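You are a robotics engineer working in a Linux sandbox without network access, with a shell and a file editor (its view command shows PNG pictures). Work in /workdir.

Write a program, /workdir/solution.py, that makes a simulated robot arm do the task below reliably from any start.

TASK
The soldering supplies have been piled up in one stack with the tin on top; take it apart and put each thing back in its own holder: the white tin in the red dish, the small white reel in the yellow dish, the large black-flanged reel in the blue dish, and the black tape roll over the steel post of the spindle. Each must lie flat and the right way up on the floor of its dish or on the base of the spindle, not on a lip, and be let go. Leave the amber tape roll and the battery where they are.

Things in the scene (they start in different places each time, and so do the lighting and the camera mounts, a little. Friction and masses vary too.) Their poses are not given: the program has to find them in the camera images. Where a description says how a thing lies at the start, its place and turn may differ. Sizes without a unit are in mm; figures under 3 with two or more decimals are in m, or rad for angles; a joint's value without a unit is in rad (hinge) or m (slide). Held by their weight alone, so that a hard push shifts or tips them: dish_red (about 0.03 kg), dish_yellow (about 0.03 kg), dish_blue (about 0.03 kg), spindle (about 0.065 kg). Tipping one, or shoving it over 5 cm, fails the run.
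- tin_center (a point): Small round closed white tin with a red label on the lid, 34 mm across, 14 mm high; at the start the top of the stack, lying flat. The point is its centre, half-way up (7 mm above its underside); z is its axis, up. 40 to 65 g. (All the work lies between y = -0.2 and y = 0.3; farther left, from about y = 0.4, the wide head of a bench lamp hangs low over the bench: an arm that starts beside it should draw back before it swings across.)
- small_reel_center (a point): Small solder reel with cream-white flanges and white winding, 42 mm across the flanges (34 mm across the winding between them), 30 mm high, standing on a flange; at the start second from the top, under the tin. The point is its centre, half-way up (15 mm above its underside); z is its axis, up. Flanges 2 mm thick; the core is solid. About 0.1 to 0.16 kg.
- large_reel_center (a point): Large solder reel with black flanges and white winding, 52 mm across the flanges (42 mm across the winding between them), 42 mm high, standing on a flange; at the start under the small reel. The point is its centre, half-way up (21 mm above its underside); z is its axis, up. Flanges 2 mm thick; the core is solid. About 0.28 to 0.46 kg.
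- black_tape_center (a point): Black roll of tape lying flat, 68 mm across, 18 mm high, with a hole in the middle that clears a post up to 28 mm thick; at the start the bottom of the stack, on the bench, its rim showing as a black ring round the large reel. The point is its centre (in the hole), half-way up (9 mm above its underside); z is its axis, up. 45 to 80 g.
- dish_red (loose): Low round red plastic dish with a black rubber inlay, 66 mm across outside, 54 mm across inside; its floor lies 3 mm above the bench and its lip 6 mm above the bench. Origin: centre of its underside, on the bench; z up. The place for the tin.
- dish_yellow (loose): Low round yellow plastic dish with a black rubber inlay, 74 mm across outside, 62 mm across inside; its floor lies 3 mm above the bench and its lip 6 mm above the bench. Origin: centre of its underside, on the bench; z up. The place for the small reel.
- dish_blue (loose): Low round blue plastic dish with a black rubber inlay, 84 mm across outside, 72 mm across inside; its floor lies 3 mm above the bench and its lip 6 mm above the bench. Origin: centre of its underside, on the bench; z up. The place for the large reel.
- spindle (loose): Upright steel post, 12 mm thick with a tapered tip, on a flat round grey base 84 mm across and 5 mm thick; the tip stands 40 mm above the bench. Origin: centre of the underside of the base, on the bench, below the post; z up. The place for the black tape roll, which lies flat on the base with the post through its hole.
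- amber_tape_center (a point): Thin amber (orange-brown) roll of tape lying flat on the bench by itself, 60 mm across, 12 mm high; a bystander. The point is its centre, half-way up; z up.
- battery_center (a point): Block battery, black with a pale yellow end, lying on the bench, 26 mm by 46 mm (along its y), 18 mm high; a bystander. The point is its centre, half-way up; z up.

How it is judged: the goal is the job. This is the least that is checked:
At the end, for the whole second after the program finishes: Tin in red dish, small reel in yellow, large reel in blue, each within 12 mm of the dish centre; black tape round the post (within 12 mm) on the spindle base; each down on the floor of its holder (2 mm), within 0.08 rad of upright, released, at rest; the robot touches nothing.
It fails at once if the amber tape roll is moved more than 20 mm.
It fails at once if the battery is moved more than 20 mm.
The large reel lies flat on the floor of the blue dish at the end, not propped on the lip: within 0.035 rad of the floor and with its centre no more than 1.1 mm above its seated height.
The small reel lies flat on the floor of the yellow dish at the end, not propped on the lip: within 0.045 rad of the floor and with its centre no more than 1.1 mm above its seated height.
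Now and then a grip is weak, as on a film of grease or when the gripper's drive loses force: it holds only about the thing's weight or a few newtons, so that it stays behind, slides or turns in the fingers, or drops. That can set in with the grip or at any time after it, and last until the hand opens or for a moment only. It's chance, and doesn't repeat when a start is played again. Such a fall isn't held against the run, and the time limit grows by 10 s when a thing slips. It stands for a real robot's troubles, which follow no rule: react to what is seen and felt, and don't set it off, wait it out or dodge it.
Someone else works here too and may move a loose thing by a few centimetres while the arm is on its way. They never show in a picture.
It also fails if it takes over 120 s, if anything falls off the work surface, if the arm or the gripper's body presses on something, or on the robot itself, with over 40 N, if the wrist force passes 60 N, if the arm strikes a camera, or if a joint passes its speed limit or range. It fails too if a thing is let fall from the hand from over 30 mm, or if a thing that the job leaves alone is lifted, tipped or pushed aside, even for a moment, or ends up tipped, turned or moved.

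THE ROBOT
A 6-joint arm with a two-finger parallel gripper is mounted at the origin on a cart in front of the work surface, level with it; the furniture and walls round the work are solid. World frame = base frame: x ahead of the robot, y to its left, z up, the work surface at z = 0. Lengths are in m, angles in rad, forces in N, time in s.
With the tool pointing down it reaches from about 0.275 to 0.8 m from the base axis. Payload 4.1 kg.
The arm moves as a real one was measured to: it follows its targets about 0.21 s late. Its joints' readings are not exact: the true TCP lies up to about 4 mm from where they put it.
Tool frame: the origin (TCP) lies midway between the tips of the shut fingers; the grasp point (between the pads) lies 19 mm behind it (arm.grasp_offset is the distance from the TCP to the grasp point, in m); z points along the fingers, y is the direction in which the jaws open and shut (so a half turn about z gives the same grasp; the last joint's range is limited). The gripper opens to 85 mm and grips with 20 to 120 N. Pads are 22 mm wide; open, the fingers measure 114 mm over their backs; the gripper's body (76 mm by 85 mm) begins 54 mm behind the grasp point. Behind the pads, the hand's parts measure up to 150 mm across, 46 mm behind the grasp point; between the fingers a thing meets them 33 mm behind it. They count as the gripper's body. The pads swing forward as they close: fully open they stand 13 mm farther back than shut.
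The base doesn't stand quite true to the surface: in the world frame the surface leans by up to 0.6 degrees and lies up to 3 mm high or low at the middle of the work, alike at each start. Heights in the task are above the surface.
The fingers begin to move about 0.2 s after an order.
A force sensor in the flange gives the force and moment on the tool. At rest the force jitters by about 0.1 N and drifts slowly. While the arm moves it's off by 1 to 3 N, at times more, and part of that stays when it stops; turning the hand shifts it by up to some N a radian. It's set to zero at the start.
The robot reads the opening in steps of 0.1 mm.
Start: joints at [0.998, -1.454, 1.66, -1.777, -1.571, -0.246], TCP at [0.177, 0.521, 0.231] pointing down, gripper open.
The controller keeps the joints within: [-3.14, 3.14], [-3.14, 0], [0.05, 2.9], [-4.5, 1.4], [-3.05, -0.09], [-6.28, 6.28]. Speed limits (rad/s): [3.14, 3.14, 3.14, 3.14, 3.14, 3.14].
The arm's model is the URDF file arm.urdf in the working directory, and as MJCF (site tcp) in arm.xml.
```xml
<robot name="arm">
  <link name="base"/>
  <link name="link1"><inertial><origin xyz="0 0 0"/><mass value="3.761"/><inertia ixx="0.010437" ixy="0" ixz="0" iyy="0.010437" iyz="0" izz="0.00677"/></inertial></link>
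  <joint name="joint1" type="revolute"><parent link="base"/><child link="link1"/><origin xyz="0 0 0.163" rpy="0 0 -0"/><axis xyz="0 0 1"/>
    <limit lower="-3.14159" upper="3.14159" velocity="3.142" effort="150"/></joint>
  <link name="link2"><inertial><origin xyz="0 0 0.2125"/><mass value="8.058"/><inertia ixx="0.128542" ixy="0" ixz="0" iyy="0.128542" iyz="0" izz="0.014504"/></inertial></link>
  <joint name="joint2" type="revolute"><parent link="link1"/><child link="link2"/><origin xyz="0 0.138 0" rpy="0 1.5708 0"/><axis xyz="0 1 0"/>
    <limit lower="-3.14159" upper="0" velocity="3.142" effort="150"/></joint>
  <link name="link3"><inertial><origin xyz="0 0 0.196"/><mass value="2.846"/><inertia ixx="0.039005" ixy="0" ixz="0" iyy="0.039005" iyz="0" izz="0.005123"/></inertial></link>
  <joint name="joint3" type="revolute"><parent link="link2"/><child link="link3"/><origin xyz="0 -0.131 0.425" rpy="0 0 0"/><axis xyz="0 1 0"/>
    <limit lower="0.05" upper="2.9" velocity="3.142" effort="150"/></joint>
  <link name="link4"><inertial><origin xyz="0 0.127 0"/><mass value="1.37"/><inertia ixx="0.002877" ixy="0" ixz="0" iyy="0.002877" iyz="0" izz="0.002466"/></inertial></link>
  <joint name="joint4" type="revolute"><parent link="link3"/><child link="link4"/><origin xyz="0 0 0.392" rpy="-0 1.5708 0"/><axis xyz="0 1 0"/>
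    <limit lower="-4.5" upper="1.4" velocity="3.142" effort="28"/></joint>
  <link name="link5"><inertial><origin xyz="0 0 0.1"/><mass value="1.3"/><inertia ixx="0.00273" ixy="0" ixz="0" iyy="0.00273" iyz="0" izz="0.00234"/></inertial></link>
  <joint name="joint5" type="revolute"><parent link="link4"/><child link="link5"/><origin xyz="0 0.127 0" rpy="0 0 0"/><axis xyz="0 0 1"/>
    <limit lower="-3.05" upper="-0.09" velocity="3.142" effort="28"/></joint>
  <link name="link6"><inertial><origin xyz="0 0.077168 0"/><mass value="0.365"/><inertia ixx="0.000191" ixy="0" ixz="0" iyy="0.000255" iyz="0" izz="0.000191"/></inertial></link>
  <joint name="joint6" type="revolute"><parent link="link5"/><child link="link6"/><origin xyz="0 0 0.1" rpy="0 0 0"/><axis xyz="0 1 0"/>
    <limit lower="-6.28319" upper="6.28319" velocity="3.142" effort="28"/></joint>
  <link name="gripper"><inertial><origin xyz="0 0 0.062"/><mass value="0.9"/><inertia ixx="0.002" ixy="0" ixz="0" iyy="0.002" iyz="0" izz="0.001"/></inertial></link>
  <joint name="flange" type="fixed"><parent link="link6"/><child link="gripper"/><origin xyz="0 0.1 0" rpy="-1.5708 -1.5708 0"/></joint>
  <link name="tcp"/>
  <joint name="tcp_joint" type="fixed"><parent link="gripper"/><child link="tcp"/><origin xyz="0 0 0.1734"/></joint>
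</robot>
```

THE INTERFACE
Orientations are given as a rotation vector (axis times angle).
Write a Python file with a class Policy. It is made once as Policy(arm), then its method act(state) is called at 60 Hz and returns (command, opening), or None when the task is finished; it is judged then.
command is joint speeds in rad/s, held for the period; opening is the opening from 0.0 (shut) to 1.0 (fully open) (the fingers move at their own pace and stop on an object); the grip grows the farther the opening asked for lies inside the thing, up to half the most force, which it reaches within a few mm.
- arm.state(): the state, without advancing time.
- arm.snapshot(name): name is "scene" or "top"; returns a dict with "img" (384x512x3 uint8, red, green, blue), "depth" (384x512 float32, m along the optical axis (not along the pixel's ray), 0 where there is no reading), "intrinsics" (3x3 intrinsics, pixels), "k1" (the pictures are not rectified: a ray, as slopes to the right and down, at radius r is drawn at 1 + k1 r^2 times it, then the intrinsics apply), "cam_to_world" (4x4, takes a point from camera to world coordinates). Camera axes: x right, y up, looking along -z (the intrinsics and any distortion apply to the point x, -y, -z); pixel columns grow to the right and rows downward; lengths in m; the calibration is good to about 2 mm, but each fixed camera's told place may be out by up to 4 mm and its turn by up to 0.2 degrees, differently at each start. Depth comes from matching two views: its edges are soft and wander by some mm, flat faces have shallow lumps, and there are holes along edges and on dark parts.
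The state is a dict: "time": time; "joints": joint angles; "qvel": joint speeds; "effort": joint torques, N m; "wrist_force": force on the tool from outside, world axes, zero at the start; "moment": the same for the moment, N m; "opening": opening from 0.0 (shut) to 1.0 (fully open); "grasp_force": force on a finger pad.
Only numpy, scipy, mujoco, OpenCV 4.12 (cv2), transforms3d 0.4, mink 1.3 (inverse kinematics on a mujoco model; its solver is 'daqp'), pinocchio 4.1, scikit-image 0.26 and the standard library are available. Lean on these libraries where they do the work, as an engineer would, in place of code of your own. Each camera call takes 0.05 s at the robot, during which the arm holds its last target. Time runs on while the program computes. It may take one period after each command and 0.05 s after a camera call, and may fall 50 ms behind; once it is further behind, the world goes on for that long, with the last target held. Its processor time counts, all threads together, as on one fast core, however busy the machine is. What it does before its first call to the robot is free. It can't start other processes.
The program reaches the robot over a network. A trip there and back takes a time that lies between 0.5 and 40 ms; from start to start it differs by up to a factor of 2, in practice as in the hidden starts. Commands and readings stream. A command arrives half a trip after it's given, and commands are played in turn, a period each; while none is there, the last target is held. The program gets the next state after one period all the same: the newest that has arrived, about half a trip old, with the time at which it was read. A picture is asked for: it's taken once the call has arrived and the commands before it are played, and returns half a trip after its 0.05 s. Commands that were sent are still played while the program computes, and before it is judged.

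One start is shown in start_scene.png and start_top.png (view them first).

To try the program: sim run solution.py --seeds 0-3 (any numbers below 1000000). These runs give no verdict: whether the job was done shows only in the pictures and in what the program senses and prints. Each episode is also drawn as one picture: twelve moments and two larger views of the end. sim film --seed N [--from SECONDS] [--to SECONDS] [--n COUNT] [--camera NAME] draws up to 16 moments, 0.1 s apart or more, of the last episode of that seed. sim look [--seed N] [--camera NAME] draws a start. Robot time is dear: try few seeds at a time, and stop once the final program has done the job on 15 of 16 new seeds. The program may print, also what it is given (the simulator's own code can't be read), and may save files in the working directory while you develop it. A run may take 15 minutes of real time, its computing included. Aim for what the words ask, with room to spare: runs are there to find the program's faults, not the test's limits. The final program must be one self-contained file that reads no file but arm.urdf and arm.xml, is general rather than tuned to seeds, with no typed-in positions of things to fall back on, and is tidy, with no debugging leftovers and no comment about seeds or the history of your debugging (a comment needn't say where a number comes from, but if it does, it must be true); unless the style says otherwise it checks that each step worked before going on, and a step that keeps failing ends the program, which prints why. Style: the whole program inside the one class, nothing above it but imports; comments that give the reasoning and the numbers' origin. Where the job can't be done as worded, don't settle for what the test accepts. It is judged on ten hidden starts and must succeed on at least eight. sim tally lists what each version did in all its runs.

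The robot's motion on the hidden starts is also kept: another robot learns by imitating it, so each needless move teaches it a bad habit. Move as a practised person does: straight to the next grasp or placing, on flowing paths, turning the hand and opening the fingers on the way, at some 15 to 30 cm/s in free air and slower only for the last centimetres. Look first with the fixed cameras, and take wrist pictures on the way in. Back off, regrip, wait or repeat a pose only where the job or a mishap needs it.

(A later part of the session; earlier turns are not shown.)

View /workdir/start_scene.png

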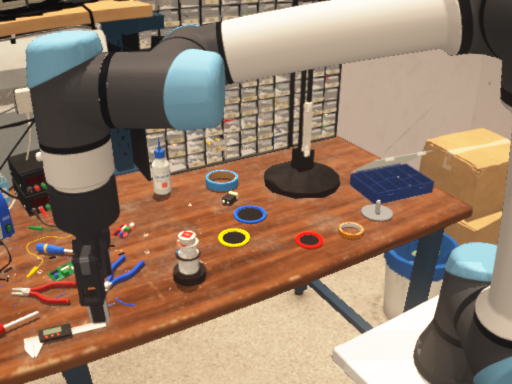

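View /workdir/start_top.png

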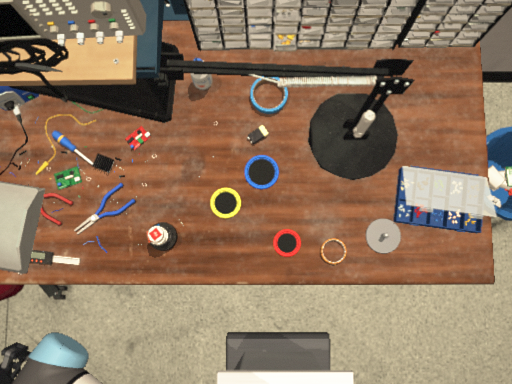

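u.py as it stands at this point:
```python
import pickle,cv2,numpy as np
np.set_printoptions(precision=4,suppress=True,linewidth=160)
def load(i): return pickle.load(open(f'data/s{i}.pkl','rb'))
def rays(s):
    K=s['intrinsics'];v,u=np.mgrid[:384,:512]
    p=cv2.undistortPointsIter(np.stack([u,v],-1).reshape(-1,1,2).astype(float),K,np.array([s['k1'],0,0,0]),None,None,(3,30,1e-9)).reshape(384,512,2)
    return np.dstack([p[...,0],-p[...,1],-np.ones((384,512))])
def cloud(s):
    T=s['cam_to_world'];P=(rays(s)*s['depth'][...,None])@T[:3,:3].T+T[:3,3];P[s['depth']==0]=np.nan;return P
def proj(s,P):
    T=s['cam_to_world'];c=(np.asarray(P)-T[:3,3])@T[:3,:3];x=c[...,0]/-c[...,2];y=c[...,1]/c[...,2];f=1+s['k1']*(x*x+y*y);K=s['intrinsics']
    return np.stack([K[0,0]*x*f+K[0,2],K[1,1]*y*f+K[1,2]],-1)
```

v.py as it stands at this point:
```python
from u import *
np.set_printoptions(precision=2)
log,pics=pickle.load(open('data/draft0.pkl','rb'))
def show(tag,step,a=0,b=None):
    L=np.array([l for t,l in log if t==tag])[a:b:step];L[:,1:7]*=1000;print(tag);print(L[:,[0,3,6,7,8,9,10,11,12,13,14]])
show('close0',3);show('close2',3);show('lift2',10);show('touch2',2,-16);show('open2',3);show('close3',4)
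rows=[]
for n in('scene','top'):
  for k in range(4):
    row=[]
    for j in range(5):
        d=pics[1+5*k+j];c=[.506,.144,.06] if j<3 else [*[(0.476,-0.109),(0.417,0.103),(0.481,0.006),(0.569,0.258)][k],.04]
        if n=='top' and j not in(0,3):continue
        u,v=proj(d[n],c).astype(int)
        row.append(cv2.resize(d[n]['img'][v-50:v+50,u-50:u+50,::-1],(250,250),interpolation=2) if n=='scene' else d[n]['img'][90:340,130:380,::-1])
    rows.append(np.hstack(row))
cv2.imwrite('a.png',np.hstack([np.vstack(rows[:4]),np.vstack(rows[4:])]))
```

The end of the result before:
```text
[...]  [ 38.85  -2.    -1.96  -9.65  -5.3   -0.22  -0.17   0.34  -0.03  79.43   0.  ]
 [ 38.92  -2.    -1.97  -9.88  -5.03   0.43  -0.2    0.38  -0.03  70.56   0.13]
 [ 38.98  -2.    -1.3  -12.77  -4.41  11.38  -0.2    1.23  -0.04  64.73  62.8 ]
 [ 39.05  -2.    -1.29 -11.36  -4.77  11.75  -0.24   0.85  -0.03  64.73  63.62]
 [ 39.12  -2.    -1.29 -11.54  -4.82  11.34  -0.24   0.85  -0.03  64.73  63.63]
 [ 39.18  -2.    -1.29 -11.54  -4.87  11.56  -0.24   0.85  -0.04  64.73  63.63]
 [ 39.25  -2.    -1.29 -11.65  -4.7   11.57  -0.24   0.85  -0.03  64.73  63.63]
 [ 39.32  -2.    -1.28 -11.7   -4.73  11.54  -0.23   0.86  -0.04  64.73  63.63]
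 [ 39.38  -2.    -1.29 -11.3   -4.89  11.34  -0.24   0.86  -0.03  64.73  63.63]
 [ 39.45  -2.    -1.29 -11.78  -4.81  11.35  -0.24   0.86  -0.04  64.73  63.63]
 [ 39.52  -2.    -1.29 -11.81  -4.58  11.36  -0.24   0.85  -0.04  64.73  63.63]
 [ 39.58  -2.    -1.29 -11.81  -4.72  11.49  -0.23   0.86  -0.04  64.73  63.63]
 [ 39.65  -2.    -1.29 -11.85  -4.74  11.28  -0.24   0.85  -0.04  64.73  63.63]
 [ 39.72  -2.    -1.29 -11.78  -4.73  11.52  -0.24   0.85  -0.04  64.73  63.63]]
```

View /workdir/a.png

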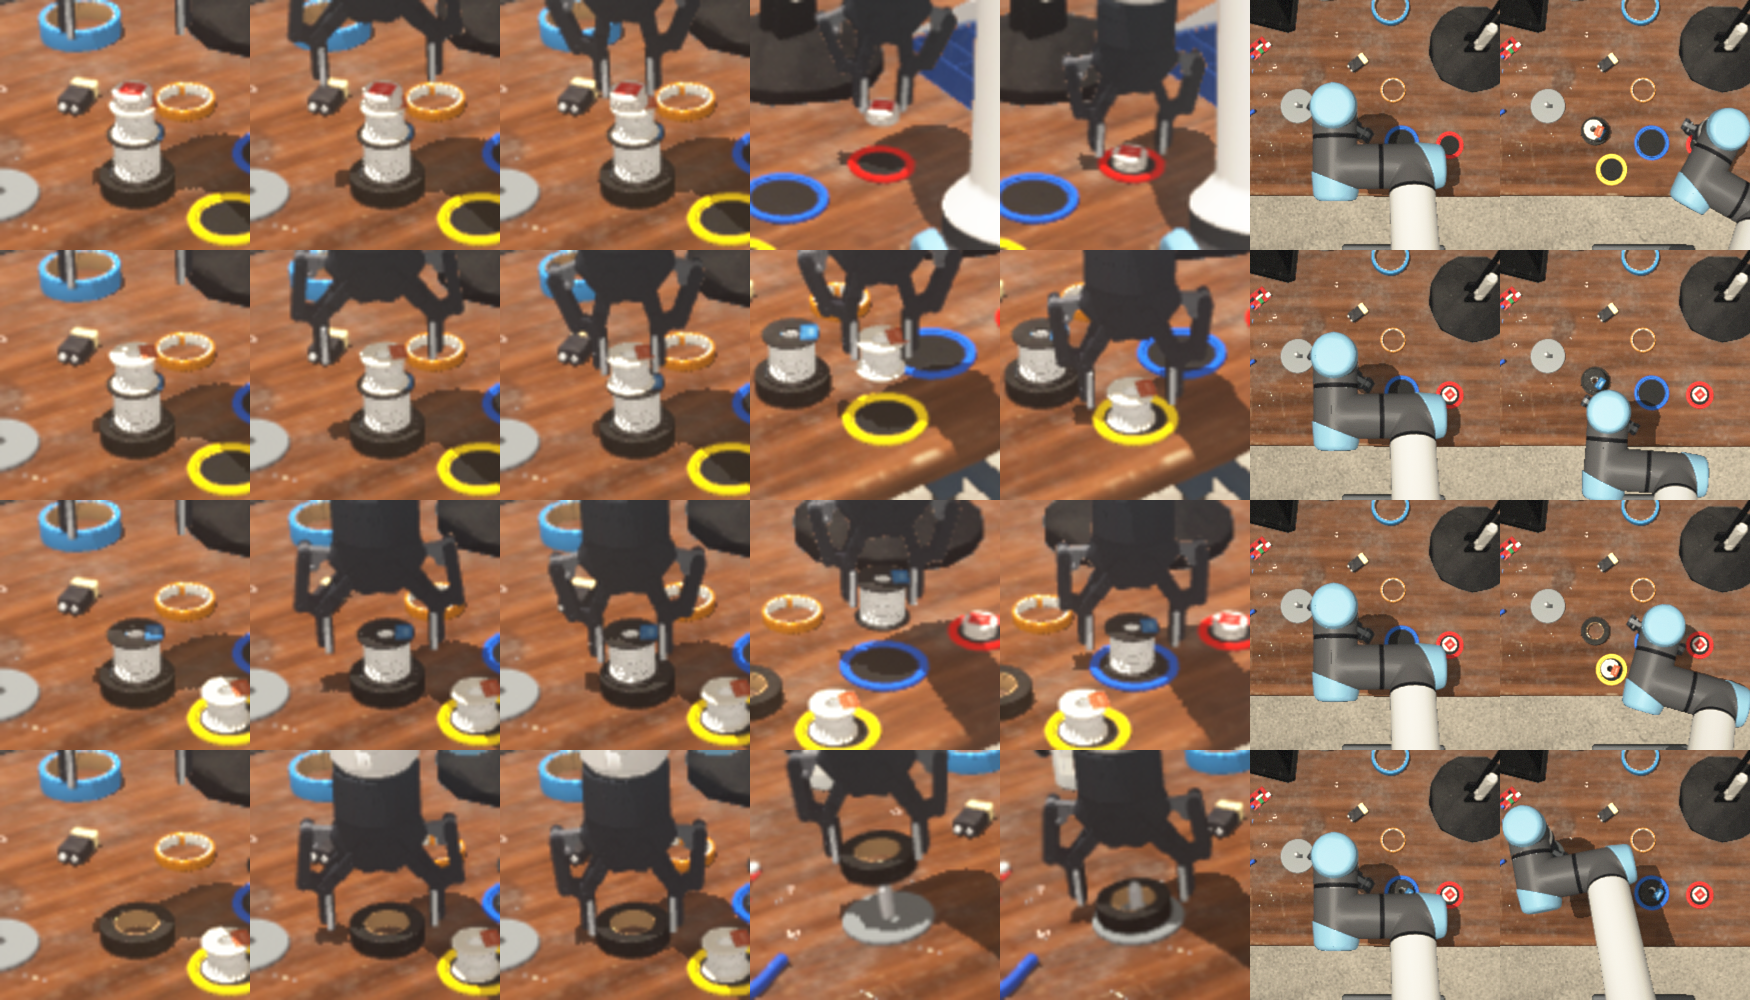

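```bash
cd /workdir; cat > v.py <<'E'
from u import *
np.set_printoptions(precision=2)
log,pics=pickle.load(open('data/draft0.pkl','rb'))
for tag in('touch0','touch3'):
    L=np.array([l for t,l in log if t==tag])[-38:-10:2];L[:,1:7]*=1000;print(L[:,[0,3,6,9]].T)
def rect(s,c,z,n=55):
    g=np.arange(-n,n,1/3)/1000;X,Y=np.meshgrid(c[0]-g,c[1]-g,indexing='ij');uv=proj(s,np.dstack([X,Y,X*0+z])).astype('f4');return cv2.remap(s['img'],uv,None,2)[...,::-1]
S=(.506,.144);H=[(0.476,-0.109),(0.417,0.103),(0.481,0.006),(0.569,0.258)]
P={p['tag']:p for p in pics}
r1=[rect(P[t]['top'],S,z) for t,z in(('start',.104),('put0',.09),('put1',.06),('put2',.018))]
r2=[rect(P['end']['top'],h,z) for h,z in zip(H,(.017,.033,.045,.023))]
r3=[rect(P['start']['top'],h,.004) for h in H]
cv2.imwrite('a.png',np.vstack([np.hstack(r) for r in(r1,r2,r3)]))
def cls(im):
    r,g,b=im.astype('f4').transpose(2,0,1);mx=im.max(2).astype('f4');n=mx+20;lev=np.median(r[180:270,150:400])
    st=lambda x,t,w:np.clip((x-t)/w+.5,0,1)
    neu=st(-(mx-im.min(2))/n,-.3,.16);br=st(mx/lev,.55,.2)
    C=[st((r-2*g+b)/n,.42,.2),st((2*g-r-b)/n,.25,.3),st((b-r)/n,.35,.3),neu*br,neu*(1-br)]
    return np.clip(sum(c[...,None]*np.array(k) for c,k in zip(C,[(0,0,255),(0,255,255),(255,0,0),(255,255,255),(0,110,0)])),0,255).astype('u1')
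D=[load(i) for i in(1,6,7,10,11)]+[P['hover3']]
t=[cls(d['top'][0]['img'] if type(d['top'])==list else d['top']['img'])[90:300,90:450] for d in D]+[cls(d['scene'][0]['img'] if type(d['top'])==list else d['scene']['img'])[130:340,90:450] for d in D]
cv2.imwrite('b.png',cv2.resize(np.vstack([np.hstack(t[i:i+3]) for i in range(0,12,3)]),None,fx=1.5,fy=1.5))
E
python3 v.py
```

View /workdir/a.png

View /workdir/b.png

```text
[[11.75 11.78 11.82 11.85 11.88 11.92 11.95 11.98 12.02 12.05 12.08 12.12 12.15 12.18]
 [ 7.8   7.4   7.    6.6   9.03  9.03  9.03  9.03  9.03  9.03  9.03  9.03  9.03  9.03]
 [10.62 10.22  9.83  9.43  9.03  8.9   8.8   8.8   8.86  8.91  8.96  9.    9.01  9.04]
 [-0.19 -0.28 -0.6  -0.12  9.44 14.5  20.22 17.6  12.56  8.21  5.17  3.56  3.09  2.44]]
[[44.54 44.58 44.61 44.64 44.67 44.71 44.74 44.77 44.81 44.84 44.88 44.91 44.94 44.98]
 [ 2.2   1.8   1.4   1.    3.43  3.43  3.43  3.43  3.43  3.43  3.43  3.43  3.43  3.43]
 [ 5.01  4.6   4.2   3.81  3.43  3.35  3.28  3.32  3.37  3.42  3.44  3.46  3.47  3.49]
 [-0.6  -0.38  0.02 -0.38  8.8  10.97 14.73 12.59  9.27  5.92  4.09  3.4   2.51  2.08]]
```

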